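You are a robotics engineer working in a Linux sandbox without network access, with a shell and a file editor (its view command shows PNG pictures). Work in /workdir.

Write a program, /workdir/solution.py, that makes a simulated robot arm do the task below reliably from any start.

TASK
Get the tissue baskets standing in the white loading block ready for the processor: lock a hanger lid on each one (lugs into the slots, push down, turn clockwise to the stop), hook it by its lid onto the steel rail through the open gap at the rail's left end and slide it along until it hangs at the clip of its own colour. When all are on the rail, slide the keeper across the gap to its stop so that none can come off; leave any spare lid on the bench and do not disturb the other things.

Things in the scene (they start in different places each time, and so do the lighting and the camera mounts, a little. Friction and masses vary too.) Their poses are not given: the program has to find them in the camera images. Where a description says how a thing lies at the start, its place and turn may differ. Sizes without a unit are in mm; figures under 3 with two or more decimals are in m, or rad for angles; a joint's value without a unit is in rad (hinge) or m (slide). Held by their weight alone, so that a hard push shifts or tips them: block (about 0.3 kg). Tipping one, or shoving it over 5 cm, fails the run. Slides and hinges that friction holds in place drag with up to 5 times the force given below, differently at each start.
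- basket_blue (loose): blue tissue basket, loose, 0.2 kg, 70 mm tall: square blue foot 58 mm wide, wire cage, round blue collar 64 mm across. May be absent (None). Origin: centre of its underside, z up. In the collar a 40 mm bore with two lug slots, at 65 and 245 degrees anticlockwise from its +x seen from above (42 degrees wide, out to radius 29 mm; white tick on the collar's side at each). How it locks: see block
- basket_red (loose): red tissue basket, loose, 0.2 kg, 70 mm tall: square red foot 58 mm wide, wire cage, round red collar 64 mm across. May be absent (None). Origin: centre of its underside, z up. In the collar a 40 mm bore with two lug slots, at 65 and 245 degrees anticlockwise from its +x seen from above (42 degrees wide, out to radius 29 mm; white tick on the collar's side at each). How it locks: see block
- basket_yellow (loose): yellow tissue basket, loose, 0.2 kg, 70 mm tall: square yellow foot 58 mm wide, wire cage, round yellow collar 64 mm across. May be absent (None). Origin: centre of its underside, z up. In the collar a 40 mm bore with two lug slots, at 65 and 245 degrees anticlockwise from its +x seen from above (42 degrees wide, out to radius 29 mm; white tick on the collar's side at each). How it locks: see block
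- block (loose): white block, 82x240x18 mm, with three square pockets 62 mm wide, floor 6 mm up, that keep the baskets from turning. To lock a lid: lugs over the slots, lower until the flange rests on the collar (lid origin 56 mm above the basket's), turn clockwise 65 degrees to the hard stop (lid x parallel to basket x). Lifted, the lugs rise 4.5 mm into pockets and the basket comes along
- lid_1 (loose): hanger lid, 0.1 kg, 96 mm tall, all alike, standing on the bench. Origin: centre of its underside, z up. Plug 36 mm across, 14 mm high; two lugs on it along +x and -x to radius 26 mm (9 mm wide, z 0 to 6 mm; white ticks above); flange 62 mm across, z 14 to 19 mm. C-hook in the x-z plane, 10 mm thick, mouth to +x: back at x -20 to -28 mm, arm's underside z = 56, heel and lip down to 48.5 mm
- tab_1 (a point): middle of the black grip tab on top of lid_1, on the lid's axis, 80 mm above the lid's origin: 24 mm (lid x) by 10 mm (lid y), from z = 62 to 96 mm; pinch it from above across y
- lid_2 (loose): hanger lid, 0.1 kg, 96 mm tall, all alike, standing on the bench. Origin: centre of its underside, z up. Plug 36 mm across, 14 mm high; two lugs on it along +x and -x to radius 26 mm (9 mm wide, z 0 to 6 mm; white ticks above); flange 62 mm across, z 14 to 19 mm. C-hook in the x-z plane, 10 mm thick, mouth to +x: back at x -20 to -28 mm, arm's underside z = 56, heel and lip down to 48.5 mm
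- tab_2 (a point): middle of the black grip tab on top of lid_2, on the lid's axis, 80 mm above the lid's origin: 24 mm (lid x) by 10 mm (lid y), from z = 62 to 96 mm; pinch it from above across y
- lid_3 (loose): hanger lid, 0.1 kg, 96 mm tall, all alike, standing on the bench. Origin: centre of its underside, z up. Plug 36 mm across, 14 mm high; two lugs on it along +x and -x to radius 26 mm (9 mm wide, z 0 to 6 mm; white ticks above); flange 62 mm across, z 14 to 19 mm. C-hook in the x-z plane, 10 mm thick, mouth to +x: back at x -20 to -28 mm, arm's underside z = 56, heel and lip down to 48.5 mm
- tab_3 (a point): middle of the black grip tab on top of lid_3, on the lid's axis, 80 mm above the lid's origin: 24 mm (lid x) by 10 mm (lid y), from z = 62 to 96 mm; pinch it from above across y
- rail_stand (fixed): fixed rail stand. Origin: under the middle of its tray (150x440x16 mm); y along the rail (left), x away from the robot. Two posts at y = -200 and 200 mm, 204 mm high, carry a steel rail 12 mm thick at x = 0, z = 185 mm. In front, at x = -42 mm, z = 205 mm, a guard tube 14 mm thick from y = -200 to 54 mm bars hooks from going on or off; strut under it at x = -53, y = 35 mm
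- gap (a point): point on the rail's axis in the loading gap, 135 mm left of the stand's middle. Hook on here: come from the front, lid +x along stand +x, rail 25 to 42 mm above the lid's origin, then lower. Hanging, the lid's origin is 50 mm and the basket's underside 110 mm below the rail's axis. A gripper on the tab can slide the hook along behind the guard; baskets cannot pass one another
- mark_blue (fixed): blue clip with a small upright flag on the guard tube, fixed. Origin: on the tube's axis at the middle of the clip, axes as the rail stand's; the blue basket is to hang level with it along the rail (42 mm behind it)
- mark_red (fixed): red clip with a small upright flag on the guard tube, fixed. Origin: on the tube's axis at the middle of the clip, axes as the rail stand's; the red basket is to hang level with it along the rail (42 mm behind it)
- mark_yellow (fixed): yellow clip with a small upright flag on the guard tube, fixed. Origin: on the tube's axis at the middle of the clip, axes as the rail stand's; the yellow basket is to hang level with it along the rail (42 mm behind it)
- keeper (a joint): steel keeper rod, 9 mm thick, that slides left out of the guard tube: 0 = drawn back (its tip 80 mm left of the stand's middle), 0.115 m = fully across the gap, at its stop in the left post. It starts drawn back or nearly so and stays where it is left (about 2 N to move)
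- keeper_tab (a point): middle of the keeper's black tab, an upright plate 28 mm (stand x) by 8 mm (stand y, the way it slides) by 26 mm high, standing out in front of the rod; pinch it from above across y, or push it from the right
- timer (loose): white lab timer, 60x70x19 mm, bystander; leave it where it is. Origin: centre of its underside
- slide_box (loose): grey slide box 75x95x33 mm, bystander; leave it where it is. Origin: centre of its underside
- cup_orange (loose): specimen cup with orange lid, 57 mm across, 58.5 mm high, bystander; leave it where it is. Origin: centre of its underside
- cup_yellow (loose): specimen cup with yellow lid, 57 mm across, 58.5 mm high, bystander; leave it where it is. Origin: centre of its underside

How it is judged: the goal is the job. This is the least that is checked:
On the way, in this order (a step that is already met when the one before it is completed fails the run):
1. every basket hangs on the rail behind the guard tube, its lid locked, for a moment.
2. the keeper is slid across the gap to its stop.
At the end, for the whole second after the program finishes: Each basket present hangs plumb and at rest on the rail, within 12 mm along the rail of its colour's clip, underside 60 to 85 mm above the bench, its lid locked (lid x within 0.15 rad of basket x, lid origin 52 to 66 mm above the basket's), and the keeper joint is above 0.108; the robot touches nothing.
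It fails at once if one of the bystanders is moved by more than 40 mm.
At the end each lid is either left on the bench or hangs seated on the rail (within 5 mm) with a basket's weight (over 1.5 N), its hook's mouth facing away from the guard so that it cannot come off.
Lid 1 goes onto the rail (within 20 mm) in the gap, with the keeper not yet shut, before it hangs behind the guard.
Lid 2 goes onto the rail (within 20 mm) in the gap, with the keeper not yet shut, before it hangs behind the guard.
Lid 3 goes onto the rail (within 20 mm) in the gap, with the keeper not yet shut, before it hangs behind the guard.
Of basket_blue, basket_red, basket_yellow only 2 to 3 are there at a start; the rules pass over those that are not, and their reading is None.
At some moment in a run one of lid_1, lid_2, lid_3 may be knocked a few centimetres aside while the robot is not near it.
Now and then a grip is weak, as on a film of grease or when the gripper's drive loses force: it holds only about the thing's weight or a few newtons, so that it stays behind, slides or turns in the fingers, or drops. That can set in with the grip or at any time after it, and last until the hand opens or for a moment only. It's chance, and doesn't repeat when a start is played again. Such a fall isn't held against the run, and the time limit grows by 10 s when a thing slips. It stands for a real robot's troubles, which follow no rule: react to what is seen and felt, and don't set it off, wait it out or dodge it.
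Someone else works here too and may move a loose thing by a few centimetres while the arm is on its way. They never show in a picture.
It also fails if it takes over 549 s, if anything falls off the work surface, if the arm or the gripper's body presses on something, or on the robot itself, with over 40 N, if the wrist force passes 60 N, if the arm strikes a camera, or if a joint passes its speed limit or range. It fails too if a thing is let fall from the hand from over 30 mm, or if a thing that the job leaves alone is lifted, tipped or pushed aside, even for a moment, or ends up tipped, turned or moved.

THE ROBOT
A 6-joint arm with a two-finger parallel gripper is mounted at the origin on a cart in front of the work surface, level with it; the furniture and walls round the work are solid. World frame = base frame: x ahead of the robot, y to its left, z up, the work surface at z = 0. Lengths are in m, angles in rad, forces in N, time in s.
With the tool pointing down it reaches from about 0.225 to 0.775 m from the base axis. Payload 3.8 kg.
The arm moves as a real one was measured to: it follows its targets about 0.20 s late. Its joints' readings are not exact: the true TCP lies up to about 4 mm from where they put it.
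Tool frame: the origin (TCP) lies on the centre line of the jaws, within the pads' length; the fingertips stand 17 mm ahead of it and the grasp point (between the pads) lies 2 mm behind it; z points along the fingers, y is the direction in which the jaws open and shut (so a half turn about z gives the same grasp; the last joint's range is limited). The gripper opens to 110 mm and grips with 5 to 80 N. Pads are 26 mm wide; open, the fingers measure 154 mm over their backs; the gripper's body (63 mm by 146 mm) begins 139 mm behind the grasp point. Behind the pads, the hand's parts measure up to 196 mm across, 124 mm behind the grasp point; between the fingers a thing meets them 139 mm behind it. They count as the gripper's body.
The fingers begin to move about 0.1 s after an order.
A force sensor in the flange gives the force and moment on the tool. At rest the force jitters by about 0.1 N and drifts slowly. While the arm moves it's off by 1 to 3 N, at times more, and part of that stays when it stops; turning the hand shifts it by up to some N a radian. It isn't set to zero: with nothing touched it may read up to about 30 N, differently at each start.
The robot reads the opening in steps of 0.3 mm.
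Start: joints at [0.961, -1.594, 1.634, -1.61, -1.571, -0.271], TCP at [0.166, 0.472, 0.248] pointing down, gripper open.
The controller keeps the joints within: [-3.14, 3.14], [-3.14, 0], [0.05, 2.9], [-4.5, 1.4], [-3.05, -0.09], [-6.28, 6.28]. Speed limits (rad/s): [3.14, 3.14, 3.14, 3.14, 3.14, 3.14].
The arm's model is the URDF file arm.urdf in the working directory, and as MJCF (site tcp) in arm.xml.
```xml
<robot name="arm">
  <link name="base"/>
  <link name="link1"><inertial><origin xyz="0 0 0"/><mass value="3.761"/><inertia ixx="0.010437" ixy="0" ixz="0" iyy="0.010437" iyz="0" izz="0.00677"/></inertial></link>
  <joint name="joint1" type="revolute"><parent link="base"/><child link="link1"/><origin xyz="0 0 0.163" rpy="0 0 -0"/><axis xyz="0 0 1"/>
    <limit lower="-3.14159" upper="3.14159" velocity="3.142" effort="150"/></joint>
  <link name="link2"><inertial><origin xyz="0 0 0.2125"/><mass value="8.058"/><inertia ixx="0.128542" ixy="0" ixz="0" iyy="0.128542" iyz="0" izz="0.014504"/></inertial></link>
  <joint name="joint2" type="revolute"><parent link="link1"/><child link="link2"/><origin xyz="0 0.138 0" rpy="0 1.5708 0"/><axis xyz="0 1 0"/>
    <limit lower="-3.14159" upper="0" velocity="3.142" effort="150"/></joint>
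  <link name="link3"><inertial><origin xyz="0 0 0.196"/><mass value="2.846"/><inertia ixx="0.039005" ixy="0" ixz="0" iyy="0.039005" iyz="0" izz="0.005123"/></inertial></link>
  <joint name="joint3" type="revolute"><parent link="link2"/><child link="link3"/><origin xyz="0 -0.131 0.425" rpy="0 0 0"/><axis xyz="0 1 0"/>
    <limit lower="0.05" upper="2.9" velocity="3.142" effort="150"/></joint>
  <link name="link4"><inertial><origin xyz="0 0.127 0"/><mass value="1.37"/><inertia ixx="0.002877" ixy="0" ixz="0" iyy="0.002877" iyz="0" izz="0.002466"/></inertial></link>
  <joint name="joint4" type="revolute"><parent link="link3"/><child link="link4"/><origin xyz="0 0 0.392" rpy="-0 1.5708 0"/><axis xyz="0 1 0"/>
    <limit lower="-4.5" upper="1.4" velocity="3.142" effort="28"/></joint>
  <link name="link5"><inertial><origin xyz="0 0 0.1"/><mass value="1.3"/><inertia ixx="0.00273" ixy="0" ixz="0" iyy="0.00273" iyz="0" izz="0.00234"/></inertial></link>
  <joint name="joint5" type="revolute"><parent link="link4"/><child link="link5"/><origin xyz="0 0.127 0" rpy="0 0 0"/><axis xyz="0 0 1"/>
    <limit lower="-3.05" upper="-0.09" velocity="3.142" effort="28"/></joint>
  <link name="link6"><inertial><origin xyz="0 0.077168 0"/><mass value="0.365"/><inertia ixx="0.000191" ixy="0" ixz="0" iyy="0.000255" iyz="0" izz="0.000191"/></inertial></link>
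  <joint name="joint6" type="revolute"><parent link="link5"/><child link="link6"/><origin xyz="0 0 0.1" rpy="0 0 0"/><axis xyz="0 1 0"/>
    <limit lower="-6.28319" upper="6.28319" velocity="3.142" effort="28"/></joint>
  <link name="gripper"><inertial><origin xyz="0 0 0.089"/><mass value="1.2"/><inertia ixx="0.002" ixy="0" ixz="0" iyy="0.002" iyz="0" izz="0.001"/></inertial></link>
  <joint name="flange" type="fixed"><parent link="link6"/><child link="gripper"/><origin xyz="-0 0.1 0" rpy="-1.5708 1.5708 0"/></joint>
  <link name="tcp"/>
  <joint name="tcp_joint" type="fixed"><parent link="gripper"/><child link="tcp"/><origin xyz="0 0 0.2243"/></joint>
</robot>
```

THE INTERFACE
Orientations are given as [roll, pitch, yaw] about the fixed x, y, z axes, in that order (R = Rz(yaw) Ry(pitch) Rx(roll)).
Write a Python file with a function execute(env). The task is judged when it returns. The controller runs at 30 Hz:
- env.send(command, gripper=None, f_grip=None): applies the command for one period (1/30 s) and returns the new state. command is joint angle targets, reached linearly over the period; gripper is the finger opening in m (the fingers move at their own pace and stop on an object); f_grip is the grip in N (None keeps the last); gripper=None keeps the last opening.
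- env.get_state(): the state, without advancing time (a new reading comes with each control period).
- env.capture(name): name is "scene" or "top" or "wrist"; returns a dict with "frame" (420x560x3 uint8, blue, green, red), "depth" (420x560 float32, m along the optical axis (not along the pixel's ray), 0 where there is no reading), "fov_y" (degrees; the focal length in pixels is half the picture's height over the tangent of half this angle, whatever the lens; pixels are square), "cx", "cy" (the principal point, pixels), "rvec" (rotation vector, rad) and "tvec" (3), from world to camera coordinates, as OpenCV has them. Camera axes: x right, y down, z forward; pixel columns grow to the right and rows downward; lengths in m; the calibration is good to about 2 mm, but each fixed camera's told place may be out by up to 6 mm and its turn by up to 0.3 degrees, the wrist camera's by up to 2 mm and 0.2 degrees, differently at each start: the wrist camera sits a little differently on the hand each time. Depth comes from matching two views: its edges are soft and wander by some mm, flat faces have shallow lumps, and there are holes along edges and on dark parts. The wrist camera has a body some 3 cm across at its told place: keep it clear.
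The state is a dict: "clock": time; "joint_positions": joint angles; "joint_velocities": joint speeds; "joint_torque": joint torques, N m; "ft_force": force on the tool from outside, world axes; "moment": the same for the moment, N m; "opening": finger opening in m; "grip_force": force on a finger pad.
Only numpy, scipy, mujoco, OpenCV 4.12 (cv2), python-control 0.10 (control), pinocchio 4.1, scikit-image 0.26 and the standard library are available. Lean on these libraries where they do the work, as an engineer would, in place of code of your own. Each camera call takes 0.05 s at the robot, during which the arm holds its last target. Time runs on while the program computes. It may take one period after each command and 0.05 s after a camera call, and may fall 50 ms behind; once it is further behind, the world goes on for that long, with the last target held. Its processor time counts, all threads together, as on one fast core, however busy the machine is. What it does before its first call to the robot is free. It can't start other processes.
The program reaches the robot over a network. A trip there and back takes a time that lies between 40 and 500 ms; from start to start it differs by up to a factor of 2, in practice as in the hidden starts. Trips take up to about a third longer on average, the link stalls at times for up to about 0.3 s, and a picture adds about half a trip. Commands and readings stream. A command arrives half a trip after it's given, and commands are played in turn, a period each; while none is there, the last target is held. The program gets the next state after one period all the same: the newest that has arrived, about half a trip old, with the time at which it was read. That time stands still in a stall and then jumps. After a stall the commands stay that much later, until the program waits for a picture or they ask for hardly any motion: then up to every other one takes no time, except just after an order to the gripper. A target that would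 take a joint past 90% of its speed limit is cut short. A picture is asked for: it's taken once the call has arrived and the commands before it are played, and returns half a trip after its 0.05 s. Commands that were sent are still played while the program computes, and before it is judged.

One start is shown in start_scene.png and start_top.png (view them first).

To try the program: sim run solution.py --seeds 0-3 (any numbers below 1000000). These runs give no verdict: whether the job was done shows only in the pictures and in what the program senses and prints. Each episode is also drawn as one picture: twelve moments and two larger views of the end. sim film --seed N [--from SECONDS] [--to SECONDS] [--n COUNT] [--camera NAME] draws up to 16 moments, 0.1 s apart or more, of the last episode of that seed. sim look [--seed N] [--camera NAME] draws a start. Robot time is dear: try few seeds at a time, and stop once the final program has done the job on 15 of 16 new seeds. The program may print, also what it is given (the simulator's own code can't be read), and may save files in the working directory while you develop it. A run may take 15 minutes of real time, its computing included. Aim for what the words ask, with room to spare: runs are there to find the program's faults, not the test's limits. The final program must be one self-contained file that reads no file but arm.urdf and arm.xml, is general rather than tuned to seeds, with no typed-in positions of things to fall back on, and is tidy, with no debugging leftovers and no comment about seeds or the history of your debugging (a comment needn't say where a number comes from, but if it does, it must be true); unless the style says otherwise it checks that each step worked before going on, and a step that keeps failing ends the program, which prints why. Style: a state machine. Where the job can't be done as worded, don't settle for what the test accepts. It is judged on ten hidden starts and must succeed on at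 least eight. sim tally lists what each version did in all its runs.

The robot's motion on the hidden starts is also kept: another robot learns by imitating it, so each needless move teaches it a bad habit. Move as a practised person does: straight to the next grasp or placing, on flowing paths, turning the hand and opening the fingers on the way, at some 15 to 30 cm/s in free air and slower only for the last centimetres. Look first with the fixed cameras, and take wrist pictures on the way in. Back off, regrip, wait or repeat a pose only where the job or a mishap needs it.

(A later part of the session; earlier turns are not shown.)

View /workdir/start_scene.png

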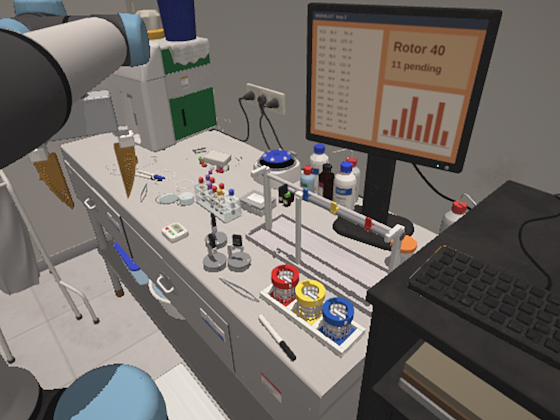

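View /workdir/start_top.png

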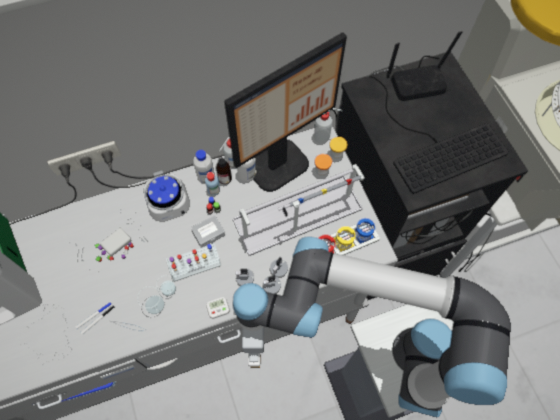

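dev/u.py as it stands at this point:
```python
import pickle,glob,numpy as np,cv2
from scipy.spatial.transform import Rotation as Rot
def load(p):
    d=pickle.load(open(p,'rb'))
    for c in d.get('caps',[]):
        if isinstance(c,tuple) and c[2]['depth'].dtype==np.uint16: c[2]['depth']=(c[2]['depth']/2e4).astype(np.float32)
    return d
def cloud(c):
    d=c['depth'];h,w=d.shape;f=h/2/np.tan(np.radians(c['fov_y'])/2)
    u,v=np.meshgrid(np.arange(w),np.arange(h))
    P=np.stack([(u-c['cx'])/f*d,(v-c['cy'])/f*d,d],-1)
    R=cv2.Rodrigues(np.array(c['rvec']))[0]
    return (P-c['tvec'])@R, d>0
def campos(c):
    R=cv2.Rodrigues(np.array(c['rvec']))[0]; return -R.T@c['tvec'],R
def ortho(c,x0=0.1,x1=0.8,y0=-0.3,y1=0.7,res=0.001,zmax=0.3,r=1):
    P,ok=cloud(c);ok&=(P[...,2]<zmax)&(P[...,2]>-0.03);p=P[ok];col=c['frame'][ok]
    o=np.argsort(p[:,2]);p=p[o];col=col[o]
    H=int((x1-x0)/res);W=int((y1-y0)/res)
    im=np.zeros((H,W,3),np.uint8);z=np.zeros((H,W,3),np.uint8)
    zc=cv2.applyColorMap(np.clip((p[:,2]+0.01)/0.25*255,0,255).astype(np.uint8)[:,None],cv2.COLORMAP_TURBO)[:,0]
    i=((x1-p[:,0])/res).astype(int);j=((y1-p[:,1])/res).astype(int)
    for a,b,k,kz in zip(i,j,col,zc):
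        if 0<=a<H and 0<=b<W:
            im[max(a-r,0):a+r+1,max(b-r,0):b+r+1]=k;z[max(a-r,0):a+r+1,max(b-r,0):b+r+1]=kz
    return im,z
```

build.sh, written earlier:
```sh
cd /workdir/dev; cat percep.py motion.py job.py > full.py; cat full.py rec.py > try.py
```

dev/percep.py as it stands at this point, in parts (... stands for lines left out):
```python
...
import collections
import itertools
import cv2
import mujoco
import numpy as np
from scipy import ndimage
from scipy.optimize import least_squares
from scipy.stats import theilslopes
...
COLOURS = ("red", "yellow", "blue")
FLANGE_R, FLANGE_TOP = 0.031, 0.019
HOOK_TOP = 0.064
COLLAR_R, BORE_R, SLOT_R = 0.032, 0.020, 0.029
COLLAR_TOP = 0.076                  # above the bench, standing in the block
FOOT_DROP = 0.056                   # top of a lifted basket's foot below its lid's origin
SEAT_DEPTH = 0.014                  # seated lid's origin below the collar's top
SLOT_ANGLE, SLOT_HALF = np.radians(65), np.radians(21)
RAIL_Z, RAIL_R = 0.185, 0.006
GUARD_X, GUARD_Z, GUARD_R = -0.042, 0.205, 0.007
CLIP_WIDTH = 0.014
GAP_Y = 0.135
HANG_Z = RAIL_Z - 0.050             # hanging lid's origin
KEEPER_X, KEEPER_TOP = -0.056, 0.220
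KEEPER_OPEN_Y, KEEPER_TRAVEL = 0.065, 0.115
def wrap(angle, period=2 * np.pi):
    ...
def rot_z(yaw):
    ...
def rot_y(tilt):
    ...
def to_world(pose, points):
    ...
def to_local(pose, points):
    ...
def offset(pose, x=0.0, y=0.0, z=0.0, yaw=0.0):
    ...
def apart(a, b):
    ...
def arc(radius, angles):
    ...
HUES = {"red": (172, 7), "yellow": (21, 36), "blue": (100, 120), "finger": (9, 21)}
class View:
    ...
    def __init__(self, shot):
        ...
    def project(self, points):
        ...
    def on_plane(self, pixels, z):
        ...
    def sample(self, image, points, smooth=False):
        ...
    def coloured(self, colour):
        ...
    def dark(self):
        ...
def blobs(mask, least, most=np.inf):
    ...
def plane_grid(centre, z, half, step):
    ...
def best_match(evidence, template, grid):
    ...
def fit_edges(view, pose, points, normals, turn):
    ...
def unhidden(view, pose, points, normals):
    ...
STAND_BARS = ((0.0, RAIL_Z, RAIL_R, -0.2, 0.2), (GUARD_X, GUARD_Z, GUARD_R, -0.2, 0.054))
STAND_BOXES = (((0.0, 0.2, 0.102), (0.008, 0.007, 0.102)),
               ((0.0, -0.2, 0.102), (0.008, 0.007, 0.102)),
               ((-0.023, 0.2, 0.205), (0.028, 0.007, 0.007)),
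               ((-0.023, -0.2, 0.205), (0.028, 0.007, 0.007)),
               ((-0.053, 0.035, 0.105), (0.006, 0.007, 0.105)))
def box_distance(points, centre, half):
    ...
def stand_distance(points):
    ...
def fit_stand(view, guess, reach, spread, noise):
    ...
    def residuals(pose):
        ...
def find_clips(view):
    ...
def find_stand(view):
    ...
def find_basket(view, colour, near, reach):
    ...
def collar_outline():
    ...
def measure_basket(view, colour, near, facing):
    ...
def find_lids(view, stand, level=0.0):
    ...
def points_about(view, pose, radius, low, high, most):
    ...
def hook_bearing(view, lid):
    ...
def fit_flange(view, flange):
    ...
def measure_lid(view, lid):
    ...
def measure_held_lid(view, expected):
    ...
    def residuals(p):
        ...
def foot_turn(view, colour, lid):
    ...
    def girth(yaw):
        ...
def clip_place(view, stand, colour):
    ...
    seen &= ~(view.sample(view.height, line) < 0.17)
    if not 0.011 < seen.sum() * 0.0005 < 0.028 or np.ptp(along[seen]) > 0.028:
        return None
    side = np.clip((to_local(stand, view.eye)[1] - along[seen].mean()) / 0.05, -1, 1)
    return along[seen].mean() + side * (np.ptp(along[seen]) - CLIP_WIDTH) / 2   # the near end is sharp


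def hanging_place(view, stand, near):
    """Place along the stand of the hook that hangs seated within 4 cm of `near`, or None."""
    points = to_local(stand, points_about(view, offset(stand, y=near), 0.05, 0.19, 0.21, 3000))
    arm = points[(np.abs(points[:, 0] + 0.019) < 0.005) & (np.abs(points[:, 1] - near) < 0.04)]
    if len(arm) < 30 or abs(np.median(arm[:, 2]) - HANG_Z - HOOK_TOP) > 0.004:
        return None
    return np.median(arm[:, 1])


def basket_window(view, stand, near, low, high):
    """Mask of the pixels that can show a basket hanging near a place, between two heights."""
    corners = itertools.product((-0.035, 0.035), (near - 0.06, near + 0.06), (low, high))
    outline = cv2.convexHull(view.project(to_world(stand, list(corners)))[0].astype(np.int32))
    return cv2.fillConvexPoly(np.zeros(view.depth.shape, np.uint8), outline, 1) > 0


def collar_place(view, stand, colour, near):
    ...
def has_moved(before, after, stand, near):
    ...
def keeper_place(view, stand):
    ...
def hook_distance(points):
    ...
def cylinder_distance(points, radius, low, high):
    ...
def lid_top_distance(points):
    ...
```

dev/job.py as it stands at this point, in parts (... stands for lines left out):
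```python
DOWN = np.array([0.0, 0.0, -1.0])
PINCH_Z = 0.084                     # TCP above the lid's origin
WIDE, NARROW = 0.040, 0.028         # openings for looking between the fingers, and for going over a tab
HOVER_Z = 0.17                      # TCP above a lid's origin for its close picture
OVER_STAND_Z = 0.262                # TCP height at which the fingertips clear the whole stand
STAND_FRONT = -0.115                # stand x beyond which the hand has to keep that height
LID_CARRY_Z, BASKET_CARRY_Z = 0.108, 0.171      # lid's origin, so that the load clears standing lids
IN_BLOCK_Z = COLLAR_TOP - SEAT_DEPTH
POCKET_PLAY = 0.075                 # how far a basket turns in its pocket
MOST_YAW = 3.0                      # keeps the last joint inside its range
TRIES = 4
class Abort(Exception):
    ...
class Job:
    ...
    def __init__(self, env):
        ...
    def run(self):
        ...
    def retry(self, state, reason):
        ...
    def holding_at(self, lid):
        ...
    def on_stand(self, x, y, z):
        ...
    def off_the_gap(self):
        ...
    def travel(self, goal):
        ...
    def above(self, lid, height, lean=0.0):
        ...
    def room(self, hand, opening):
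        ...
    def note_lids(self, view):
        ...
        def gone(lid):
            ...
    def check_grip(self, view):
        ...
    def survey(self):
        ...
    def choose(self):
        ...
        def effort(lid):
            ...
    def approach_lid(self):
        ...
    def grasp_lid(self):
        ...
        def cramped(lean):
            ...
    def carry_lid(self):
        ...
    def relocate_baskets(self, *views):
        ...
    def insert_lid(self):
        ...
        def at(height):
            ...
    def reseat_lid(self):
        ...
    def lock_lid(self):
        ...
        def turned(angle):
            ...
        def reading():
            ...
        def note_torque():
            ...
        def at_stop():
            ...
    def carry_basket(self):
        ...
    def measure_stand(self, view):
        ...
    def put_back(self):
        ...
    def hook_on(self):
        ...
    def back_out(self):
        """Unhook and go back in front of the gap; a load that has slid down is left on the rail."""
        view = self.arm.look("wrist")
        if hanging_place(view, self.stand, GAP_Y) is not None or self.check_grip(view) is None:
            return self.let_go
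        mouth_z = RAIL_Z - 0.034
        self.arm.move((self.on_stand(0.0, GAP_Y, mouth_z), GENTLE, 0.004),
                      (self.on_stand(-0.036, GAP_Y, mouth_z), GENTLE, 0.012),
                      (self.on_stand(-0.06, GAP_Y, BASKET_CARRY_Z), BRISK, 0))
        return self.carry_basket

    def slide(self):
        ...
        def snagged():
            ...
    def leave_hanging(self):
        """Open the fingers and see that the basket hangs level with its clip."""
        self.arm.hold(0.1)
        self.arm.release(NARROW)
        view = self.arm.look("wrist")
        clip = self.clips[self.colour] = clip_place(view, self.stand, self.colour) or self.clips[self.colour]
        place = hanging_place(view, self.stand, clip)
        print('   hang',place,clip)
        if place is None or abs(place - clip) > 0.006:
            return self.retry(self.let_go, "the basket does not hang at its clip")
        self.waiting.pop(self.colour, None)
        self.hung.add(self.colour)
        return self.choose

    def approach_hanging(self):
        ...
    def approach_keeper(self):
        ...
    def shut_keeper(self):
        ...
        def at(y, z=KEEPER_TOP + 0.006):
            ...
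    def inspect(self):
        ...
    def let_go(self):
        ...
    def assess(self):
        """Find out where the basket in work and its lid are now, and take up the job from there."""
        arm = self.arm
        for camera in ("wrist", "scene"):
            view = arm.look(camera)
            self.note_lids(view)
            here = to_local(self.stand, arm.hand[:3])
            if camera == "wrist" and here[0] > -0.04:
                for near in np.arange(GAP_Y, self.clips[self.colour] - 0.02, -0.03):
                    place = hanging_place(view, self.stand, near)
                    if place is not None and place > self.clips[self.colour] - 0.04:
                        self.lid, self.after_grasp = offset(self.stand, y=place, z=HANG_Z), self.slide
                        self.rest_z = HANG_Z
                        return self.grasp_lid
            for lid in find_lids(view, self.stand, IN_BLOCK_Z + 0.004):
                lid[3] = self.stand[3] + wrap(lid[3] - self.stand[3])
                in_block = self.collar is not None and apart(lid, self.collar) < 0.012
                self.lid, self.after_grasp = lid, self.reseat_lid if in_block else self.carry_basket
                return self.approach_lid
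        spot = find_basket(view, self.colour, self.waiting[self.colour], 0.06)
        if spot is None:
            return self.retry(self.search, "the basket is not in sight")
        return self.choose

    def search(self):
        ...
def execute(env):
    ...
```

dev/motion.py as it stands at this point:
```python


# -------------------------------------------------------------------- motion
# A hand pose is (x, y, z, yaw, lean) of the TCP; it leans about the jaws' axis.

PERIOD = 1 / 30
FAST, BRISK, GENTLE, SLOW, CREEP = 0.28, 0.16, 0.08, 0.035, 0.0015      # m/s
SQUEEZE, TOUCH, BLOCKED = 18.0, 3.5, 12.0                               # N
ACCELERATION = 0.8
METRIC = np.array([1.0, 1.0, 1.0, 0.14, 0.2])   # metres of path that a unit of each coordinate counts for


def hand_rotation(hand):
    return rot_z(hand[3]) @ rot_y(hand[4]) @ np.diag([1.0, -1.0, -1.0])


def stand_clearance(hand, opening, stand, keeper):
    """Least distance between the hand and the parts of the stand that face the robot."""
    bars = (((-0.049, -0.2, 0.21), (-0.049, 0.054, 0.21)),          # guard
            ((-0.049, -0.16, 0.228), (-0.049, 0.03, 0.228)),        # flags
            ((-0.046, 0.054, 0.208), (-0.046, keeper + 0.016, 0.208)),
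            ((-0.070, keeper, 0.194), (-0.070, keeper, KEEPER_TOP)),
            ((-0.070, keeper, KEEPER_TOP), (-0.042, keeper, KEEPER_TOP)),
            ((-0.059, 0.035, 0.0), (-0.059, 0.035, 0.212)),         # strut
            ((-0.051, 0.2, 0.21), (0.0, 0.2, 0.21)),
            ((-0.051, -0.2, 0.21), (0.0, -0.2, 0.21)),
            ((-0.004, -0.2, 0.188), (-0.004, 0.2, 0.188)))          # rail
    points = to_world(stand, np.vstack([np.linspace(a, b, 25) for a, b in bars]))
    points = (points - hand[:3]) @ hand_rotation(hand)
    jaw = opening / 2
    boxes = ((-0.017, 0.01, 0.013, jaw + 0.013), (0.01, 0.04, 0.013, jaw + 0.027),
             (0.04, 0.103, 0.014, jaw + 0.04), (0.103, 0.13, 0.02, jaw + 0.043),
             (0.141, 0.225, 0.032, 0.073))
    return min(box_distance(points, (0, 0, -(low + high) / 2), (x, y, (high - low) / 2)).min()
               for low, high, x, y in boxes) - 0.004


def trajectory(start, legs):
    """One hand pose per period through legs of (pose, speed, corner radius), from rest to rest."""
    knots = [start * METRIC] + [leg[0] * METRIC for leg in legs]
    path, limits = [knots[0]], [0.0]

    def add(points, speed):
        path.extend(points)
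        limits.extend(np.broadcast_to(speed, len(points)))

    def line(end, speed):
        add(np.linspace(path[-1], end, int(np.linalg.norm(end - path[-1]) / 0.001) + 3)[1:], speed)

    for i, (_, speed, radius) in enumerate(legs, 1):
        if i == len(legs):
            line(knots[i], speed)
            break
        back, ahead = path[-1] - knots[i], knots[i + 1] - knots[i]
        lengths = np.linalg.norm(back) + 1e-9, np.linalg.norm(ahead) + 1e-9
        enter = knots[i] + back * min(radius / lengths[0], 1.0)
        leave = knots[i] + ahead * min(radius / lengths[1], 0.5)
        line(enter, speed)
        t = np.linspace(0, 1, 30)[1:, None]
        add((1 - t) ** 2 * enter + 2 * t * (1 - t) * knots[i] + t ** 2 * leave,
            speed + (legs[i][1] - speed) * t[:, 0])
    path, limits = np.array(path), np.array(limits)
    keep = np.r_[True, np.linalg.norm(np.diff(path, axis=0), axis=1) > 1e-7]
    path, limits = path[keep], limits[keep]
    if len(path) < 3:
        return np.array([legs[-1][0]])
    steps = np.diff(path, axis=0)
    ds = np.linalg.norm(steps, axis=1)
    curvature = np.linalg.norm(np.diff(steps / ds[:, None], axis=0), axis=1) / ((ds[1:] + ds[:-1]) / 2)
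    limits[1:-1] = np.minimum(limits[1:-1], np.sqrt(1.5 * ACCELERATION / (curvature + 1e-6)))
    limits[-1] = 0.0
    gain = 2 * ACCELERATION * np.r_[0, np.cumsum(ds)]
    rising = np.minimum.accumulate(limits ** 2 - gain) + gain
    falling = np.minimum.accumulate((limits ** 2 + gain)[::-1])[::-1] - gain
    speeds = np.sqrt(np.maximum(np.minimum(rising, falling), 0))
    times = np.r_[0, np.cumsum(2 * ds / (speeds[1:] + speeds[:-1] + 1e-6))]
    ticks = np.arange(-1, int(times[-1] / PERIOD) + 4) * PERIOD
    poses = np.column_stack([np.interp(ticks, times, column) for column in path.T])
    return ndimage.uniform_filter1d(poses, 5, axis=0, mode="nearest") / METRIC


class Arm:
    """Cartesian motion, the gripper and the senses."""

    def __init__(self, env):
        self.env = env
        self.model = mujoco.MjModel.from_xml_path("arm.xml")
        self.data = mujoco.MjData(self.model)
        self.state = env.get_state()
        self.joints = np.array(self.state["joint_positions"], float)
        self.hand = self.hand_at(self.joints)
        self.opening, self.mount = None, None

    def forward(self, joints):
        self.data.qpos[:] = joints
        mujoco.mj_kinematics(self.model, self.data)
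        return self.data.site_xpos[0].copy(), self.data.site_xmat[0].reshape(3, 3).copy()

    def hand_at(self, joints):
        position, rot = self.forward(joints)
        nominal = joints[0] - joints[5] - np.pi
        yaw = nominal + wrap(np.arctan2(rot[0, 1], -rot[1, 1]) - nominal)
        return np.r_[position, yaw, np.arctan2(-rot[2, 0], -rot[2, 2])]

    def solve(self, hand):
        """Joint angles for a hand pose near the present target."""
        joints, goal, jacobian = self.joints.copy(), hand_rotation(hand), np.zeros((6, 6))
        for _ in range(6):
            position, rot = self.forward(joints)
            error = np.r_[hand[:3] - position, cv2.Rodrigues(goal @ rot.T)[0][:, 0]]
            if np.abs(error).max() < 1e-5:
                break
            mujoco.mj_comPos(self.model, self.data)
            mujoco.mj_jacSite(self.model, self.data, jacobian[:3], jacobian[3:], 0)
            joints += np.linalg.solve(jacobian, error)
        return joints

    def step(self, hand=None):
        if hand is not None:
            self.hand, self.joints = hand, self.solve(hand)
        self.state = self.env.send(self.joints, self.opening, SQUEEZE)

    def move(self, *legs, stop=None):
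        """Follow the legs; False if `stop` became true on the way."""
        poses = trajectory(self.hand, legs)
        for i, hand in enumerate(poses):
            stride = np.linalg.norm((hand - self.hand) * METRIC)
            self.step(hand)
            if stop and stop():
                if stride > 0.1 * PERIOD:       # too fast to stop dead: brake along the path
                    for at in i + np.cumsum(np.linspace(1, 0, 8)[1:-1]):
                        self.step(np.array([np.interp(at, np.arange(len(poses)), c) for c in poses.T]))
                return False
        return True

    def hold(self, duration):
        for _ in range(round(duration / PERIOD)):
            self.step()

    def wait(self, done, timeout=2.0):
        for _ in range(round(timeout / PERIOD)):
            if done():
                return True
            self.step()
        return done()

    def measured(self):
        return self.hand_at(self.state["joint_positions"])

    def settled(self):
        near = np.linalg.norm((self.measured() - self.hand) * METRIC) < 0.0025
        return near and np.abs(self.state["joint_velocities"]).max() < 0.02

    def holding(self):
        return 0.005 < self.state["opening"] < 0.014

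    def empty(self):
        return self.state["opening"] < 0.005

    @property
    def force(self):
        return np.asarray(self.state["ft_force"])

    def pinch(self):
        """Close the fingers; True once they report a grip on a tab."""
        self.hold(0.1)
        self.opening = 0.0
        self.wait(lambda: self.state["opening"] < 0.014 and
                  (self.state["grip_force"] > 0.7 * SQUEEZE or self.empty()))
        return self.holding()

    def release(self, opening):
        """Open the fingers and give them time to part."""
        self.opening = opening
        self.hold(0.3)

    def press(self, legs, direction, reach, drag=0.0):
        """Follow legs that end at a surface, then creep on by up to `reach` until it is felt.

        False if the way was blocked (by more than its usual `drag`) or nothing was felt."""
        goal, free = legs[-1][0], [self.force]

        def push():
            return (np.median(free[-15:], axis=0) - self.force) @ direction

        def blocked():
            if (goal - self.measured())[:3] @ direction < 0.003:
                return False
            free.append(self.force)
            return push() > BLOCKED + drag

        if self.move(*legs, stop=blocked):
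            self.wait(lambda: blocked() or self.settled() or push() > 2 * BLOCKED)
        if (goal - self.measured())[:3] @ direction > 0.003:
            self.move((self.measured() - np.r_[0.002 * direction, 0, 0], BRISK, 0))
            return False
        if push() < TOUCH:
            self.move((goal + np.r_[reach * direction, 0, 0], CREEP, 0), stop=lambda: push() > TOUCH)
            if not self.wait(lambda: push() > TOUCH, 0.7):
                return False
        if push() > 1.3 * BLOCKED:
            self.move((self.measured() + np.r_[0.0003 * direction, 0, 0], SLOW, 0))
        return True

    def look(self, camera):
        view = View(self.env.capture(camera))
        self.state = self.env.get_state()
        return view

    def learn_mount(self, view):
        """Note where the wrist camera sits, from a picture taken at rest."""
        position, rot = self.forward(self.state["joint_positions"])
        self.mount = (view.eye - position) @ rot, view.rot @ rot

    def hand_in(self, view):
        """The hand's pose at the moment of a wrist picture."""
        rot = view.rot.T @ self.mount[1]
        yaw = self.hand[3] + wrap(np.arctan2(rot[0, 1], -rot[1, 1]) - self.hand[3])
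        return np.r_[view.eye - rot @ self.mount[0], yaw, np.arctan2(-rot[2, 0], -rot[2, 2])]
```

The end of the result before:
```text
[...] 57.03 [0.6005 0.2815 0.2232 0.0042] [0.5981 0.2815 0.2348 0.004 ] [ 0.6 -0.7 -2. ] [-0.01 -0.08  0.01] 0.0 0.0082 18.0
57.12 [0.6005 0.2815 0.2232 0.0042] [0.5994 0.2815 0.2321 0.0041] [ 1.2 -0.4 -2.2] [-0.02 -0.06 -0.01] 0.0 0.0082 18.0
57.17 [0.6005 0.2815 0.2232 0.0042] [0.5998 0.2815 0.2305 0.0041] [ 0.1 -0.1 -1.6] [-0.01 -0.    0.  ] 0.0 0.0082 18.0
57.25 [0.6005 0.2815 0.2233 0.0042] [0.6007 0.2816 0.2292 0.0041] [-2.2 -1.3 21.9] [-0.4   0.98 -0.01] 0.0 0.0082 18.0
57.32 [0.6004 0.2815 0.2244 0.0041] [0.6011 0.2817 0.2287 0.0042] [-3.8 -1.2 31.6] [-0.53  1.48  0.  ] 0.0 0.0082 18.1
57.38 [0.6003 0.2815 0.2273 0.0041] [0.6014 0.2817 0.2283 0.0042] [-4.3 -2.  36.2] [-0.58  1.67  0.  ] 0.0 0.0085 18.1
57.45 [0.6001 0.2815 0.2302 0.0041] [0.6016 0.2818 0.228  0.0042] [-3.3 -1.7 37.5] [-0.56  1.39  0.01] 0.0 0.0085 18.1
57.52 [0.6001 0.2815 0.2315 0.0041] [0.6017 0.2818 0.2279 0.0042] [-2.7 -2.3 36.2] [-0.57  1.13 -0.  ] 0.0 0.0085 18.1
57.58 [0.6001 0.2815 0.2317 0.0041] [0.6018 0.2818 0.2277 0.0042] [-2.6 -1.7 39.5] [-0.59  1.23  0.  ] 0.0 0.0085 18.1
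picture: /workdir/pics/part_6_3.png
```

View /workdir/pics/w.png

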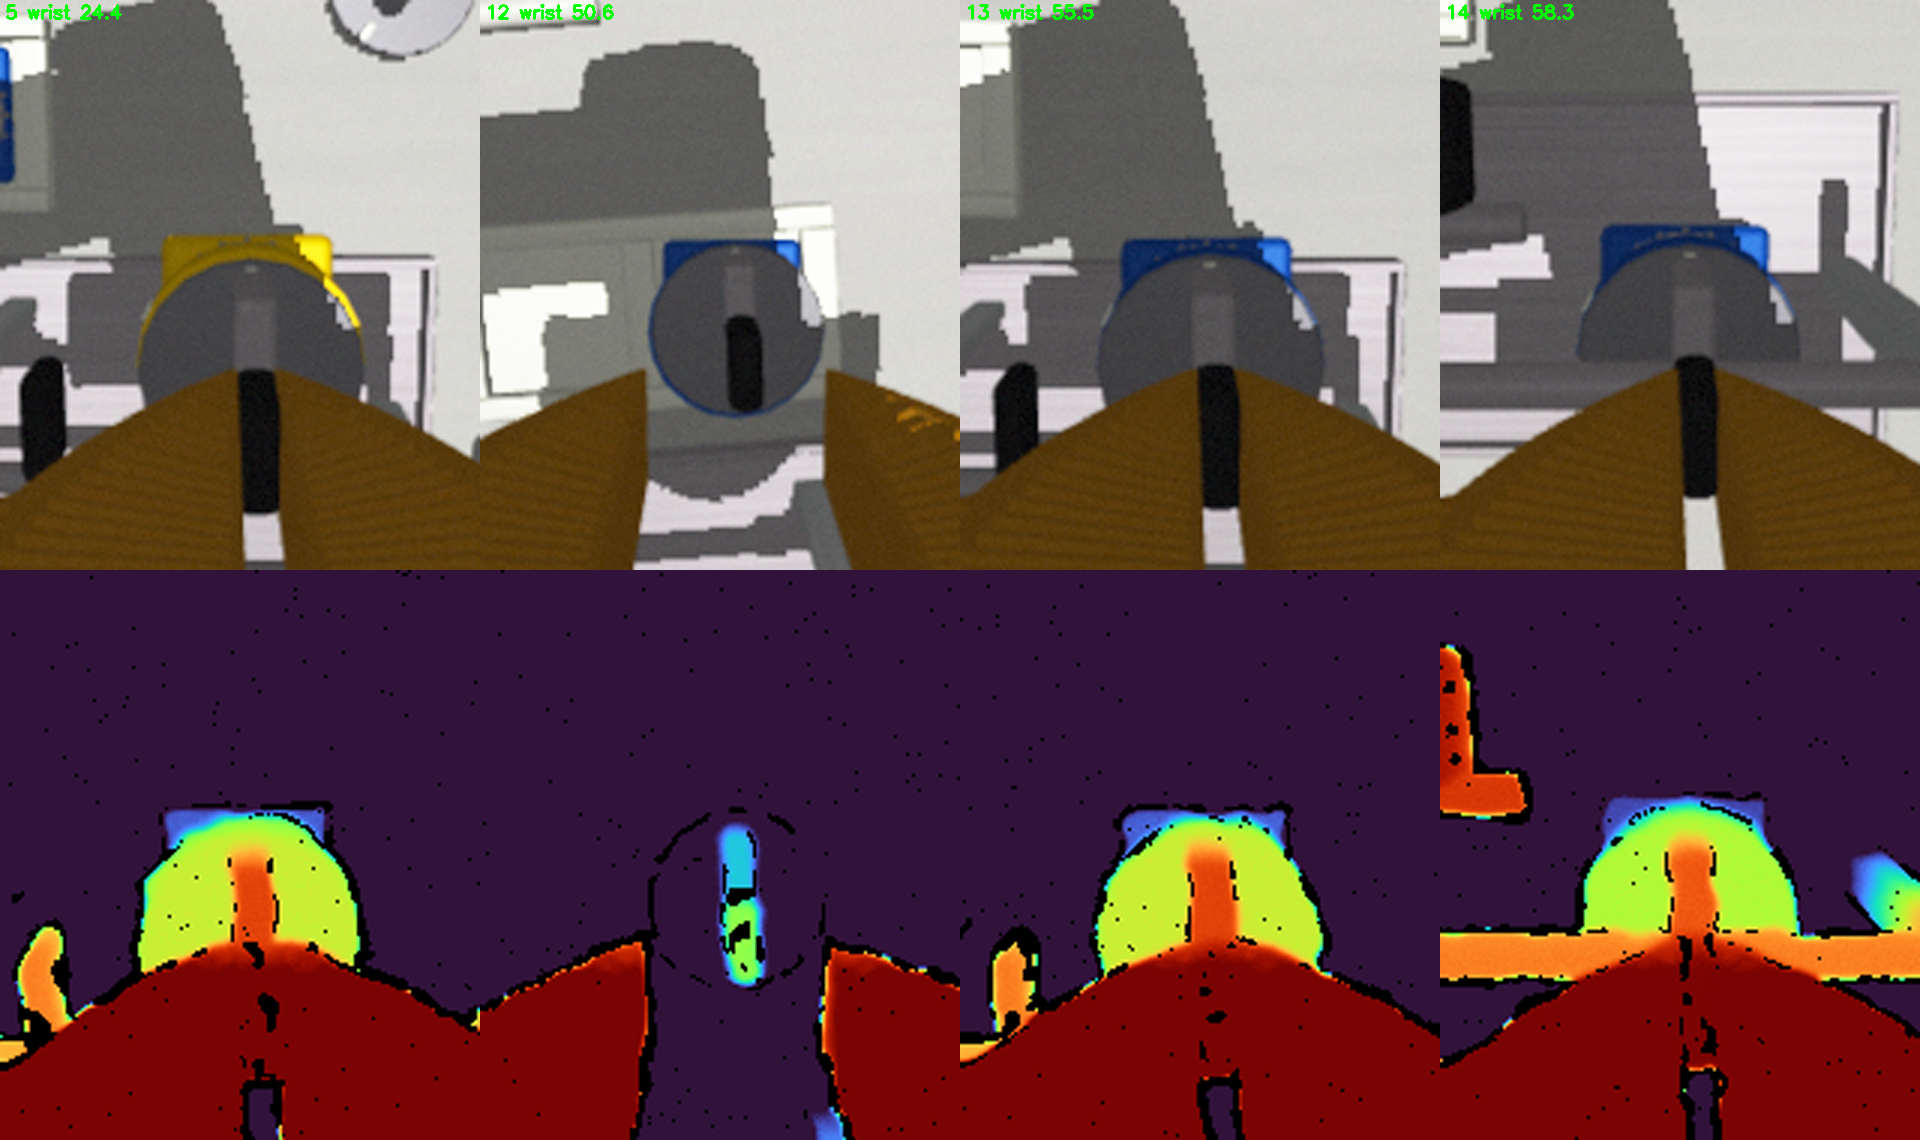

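```bash
cd /workdir/dev; python - <<'E'
s=open('percep.py').read()
a=s.index("def hanging_place");b=s.index("def basket_window")
s=s[:a]+'''def hanging_place(view, stand, colour):
    """Place along the stand of the hook by which a basket hangs seated on the rail, or None."""
    x, y, z = to_local(stand, view.points[view.coloured(colour)]).T
    below = y[(np.abs(x) < 0.04) & (np.abs(y) < 0.2) & (z > 0.065) & (z < 0.16)]
    if len(below) < 20:
        return None
    near = np.mean(np.percentile(below, [5, 95]))
    points = to_local(stand, points_about(view, offset(stand, y=near), 0.05, 0.19, 0.21, 3000))
    x, y, _ = points.T
    arm = points[(np.abs(x + 0.019) < 0.005) & (np.abs(y - near) < 0.03) & (np.abs(y) < 0.18)]
    if len(arm) < 30 or abs(np.median(arm[:, 2]) - HANG_Z - HOOK_TOP) > 0.004:
        return None
    return np.median(arm[:, 1])


'''+s[b:]
open('percep.py','w').write(s)
s=open('job.py').read()
s=s.replace("hanging_place(view, self.stand, GAP_Y)","hanging_place(view, self.stand, self.colour)").replace("hanging_place(view, self.stand, clip)","hanging_place(view, self.stand, self.colour)")
a=s.index("            here = to_local(self.stand, arm.hand[:3])");b=s.index("            for lid in find_lids(view, self.stand, IN_BLOCK_Z")
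s=s[:a]+'''            place = hanging_place(view, self.stand, self.colour) if camera == "wrist" else None
            if place is not None:
                self.lid, self.after_grasp = offset(self.stand, y=place, z=HANG_Z), self.slide
                self.rest_z = HANG_Z
                return self.grasp_lid
'''+s[b:]
open('job.py','w').write(s)
s=open('motion.py').read()
s=s.replace("= 18.0, 3.5, 12.0","= 15.0, 3.5, 12.0")
open('motion.py','w').write(s)
E
sh build.sh; cat > t10.py <<'E'
from u import load,glob
from percep import *
import os
exec(open('motion.py').read());os.chdir('..')
for f in sorted(glob.glob('data/run_24*')):
    d=load(f);print(f)
    class E:
        def get_state(s):return d['log'][0][3]
    a=Arm(E());a.state=d['caps'][1][3];a.learn_mount(View(d['caps'][1][2]));st,cl=find_stand(View(d['caps'][0][2]));done=0
    for i,(n,k,c,s) in enumerate(d['caps']):
        if n!='wrist': continue
        v=View(c);h=a.hand_in(v)
        if not done and h[2]>.24 and s['opening']<.012: st[2]=v.bench;st=fit_stand(v,st,0.015,np.array([.006,.006,.001,.02]),0.0012)[0];done=1
        l=to_local(st,h[:3])
        if l[0]>-.08: print('  ',i,l.round(3),[None if (p:=hanging_place(v,st,c)) is None else round(float(p),3) for c in COLOURS])
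E
python t10.py; tail -n +1 job.py | sed -n '/---- recovery/,$p'
```

```text
data/run_24229_2297.pkl
   4 [-0.069  0.14   0.254] [None, None, None]
   5 [-0.001 -0.153  0.22 ] [None, -0.155, None]
   8 [-0.069  0.135  0.255] [None, None, None]
   9 [-0.001 -0.059  0.22 ] [None, -0.153, -0.06]
   10 [-0.06   0.073  0.262] [None, -0.151, -0.058]
   11 [-0.066  0.184  0.254] [None, None, None]
data/run_24350_2293.pkl
   4 [-0.067  0.133  0.256] [None, None, None]
   5 [-0.001 -0.158  0.221] [-0.157, None, None]
   8 [-0.07   0.128  0.255] [None, None, None]
   9 [-0.001 -0.064  0.221] [-0.154, None, -0.063]
   12 [-0.071  0.127  0.255] [None, None, -0.058]
   13 [-0.001  0.018  0.221] [-0.153, 0.019, -0.062]
   14 [-0.058  0.073  0.262] [-0.152, None, -0.06]
   15 [-0.064  0.177  0.254] [None, 0.022, -0.058]
data/run_24354_2291.pkl
   4 [-0.079  0.139  0.255] [None, None, None]
   5 [-0.    -0.152  0.221] [None, None, -0.151]
   8 [-0.071  0.133  0.255] [None, None, None]
   9 [-0.    -0.065  0.22 ] [None, -0.065, -0.15]
   12 [-0.071  0.133  0.255] [None, -0.061, None]
   13 [-0.001  0.02   0.22 ] [0.02, -0.063, -0.148]
   14 [-0.058  0.076  0.262] [None, -0.062, -0.148]
   15 [-0.067  0.182  0.254] [0.023, None, None]
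data/run_24356_2296.pkl
   4 [-0.068  0.14   0.255] [None, None, None]
   5 [-0.001 -0.146  0.22 ] [None, -0.146, None]
   8 [-0.069  0.134  0.255] [None, None, None]
   9 [-0.    -0.066  0.22 ] [-0.066, -0.145, None]
   12 [-0.068  0.134  0.258] [-0.063, None, None]
   13 [-0.001  0.018  0.224] [-0.065, -0.143, 0.019]
   14 [-0.058  0.078  0.262] [-0.064, -0.143, None]
   15 [-0.064  0.183  0.255] [None, None, 0.022]
data/run_24768_2390.pkl
   4 [-0.069  0.139  0.255] [None, None, None]
   5 [-0.068  0.134  0.255] [None, None, None]
   6 [-0.001 -0.134  0.22 ] [None, -0.133, None]
   7 [-0.    -0.134  0.299] [None, -0.134, None]
   8 [-0.    -0.154  0.219] [None, -0.154, None]
   13 [-0.07   0.13   0.255] [None, None, None]
   14 [0.001 0.133 0.226] [None, None, 0.132]
   15 [0.001 0.133 0.306] [None, None, 0.132]
   16 [-0.     0.015  0.219] [None, -0.15, 0.016]
   17 [-0.057  0.074  0.262] [None, -0.15, None]
   18 [-0.065  0.18   0.253] [None, None, 0.019]
data/run_24856_2388.pkl
   9 [-0.074  0.13   0.255] [None, None, None]
   10 [ 0.    -0.162  0.221] [None, -0.162, None]
   13 [-0.069  0.13   0.255] [None, None, None]
   14 [-0.    -0.077  0.221] [None, -0.159, -0.075]
   15 [-0.06   0.047  0.262] [None, -0.158, -0.072]
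   16 [-0.064  0.169  0.254] [None, None, None]
   17 [-0.001 -0.151  0.262] [None, -0.161, -0.078]
   18 [ 0.001 -0.158  0.222] [None, None, None]
   19 [ 0.001 -0.161  0.298] [None, -0.176, -0.115]
   20 [ 0.001 -0.158  0.222] [None, None, None]
   21 [ 0.001 -0.16   0.298] [None, -0.177, -0.115]
   22 [ 0.001 -0.158  0.222] [None, None, None]
   23 [ 0.001 -0.16   0.298] [None, -0.177, -0.116]
   24 [ 0.001 -0.158  0.222] [None, None, None]
    # ---- recovery

    def let_go(self):
        """Open the hand and rise clear of whatever it held."""
        arm = self.arm
        if not arm.empty():
            arm.release(NARROW)
            arm.move((arm.hand + [0, 0, HOVER_Z - PINCH_Z, 0, 0], BRISK, 0))
        arm.opening = WIDE
        return self.assess

    def assess(self):
        """Find out where the basket in work and its lid are now, and take up the job from there."""
        arm = self.arm
        for camera in ("wrist", "scene"):
            view = arm.look(camera)
            self.note_lids(view)
            place = hanging_place(view, self.stand, self.colour) if camera == "wrist" else None
            if place is not None:
                self.lid, self.after_grasp = offset(self.stand, y=place, z=HANG_Z), self.slide
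                self.rest_z = HANG_Z
                return self.grasp_lid
            for lid in find_lids(view, self.stand, IN_BLOCK_Z + 0.004):
                lid[3] = self.stand[3] + wrap(lid[3] - self.stand[3])
                in_block = self.collar is not None and apart(lid, self.collar) < 0.012
                self.lid, self.after_grasp = lid, self.reseat_lid if in_block else self.carry_basket
                return self.approach_lid
        spot = find_basket(view, self.colour, self.waiting[self.colour], 0.06)
        if spot is None:
            return self.retry(self.search, "the basket is not in sight")
        return self.choose

    def search(self):
        """Look down on the bench in front of the stand from higher up."""
        self.arm.opening = WIDE
        self.arm.move(*self.travel(np.r_[offset(self.stand, -0.1, 0.1, 0.3), 0.0]))
        return self.assess


def execute(env):
    try:
        Job(env).run()
    except Abort as reason:
        print(f"Stopped: {reason}")
```

```bash
cd /workdir/dev; python - <<'E'
s=open('job.py').read()
s=s.replace('''                self.rest_z = HANG_Z
                return self.grasp_lid
''','''                self.rest_z = HANG_Z
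                overhead = apart(self.lid, arm.hand) < 0.02 and arm.hand[2] > OVER_STAND_Z - 0.01
                return self.grasp_lid if overhead else self.approach_hanging
''')
open('job.py','w').write(s)
E
sh build.sh; cat > mk.sh <<'E'
cd /workdir/dev; (cat full.py; echo "PLAN=$2"; cat inj.py rec.py) | grep -v "print('   " > $1.py
E
sh mk.sh fa "[('carry_lid',1,'drop',(30,12))]"; sh mk.sh fb "[('carry_basket',1,'drop',(32,12))]"
cd ..; rm -f data/run_24[0-3]*; for p in "fa 2" "fb 3"; do set -- $p; sim run dev/$1.py --seeds $2 > /tmp/$1.txt & done; wait; cat /tmp/fa.txt /tmp/fb.txt
```

```text
seed 2: ran (71.0 s, 0.23 s of it while the program computed)
  peaks (forces smoothed over 0.04 s; joint_speed as a share of its limit): {'wrist_N': 16.22, 'joint_speed': 0.65}; upsets: ['lid_1 was moved 19 mm at 2.9 s', 'lid_3 knocked at 58.8 s']
  printed:
      INJECT carry_lid drop (30, 12)
    7.1 s: the lid slipped out of the fingers
      > 7.1 let_go
      > 7.1 assess
      > 8.2 choose
      > 8.2 approach_lid
      > 10.4 grasp_lid
      > 12.0 carry_lid
      > 14.6 insert_lid
      > 16.6 lock_lid
      > 18.9 carry_basket
      > 21.6 hook_on
      > 23.5 slide
      > 25.8 leave_hanging
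      > 26.8 choose
      > 26.8 approach_lid
      > 29.4 grasp_lid
      > 31.8 carry_lid
      > 33.8 insert_lid
      > 35.9 lock_lid
    38.0 s: the tab needs a better grip for the rail
      > 38.0 let_go
      > 39.1 assess
      > 39.8 approach_lid
      > 40.9 grasp_lid
      > 42.6 reseat_lid
      > 43.1 lock_lid
      > 44.1 carry_basket
      > 46.6 hook_on
      > 48.5 slide
      > 50.2 leave_hanging
      > 51.2 choose
      > 51.2 approach_keeper
      > 53.0 shut_keeper
      > 57.8 inspect
    Done: every basket hangs at its clip and the keeper is shut.
    saved data/run_26417_2609.pkl
seed 2 drawn, picture: /workdir/pics/film_37_2.png
1 run
seed 3: ran (22.96 s, 0.18 s of it while the program computed)
  peaks (forces smoothed over 0.04 s; joint_speed as a share of its limit): {'wrist_N': 9.72, 'joint_speed': 0.55}; upsets: ['lid_1 was moved 25 mm at 2.6 s']
  printed:
      INJECT carry_basket drop (32, 12)
    14.9 s: the basket slipped out of the fingers
      > 14.9 let_go
      > 14.9 assess
    16.3 s: the basket is not in sight
      > 16.3 search
      > 17.1 assess
    18.5 s: the basket is not in sight
      > 18.5 search
      > 18.5 assess
    19.9 s: the basket is not in sight
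      > 19.9 search
      > 20.0 assess
    21.4 s: the basket is not in sight
    Stopped the basket is not in sight (4 times)
    saved data/run_26110_2611.pkl
seed 3 drawn, picture: /workdir/pics/film_38_3.png
1 run
```

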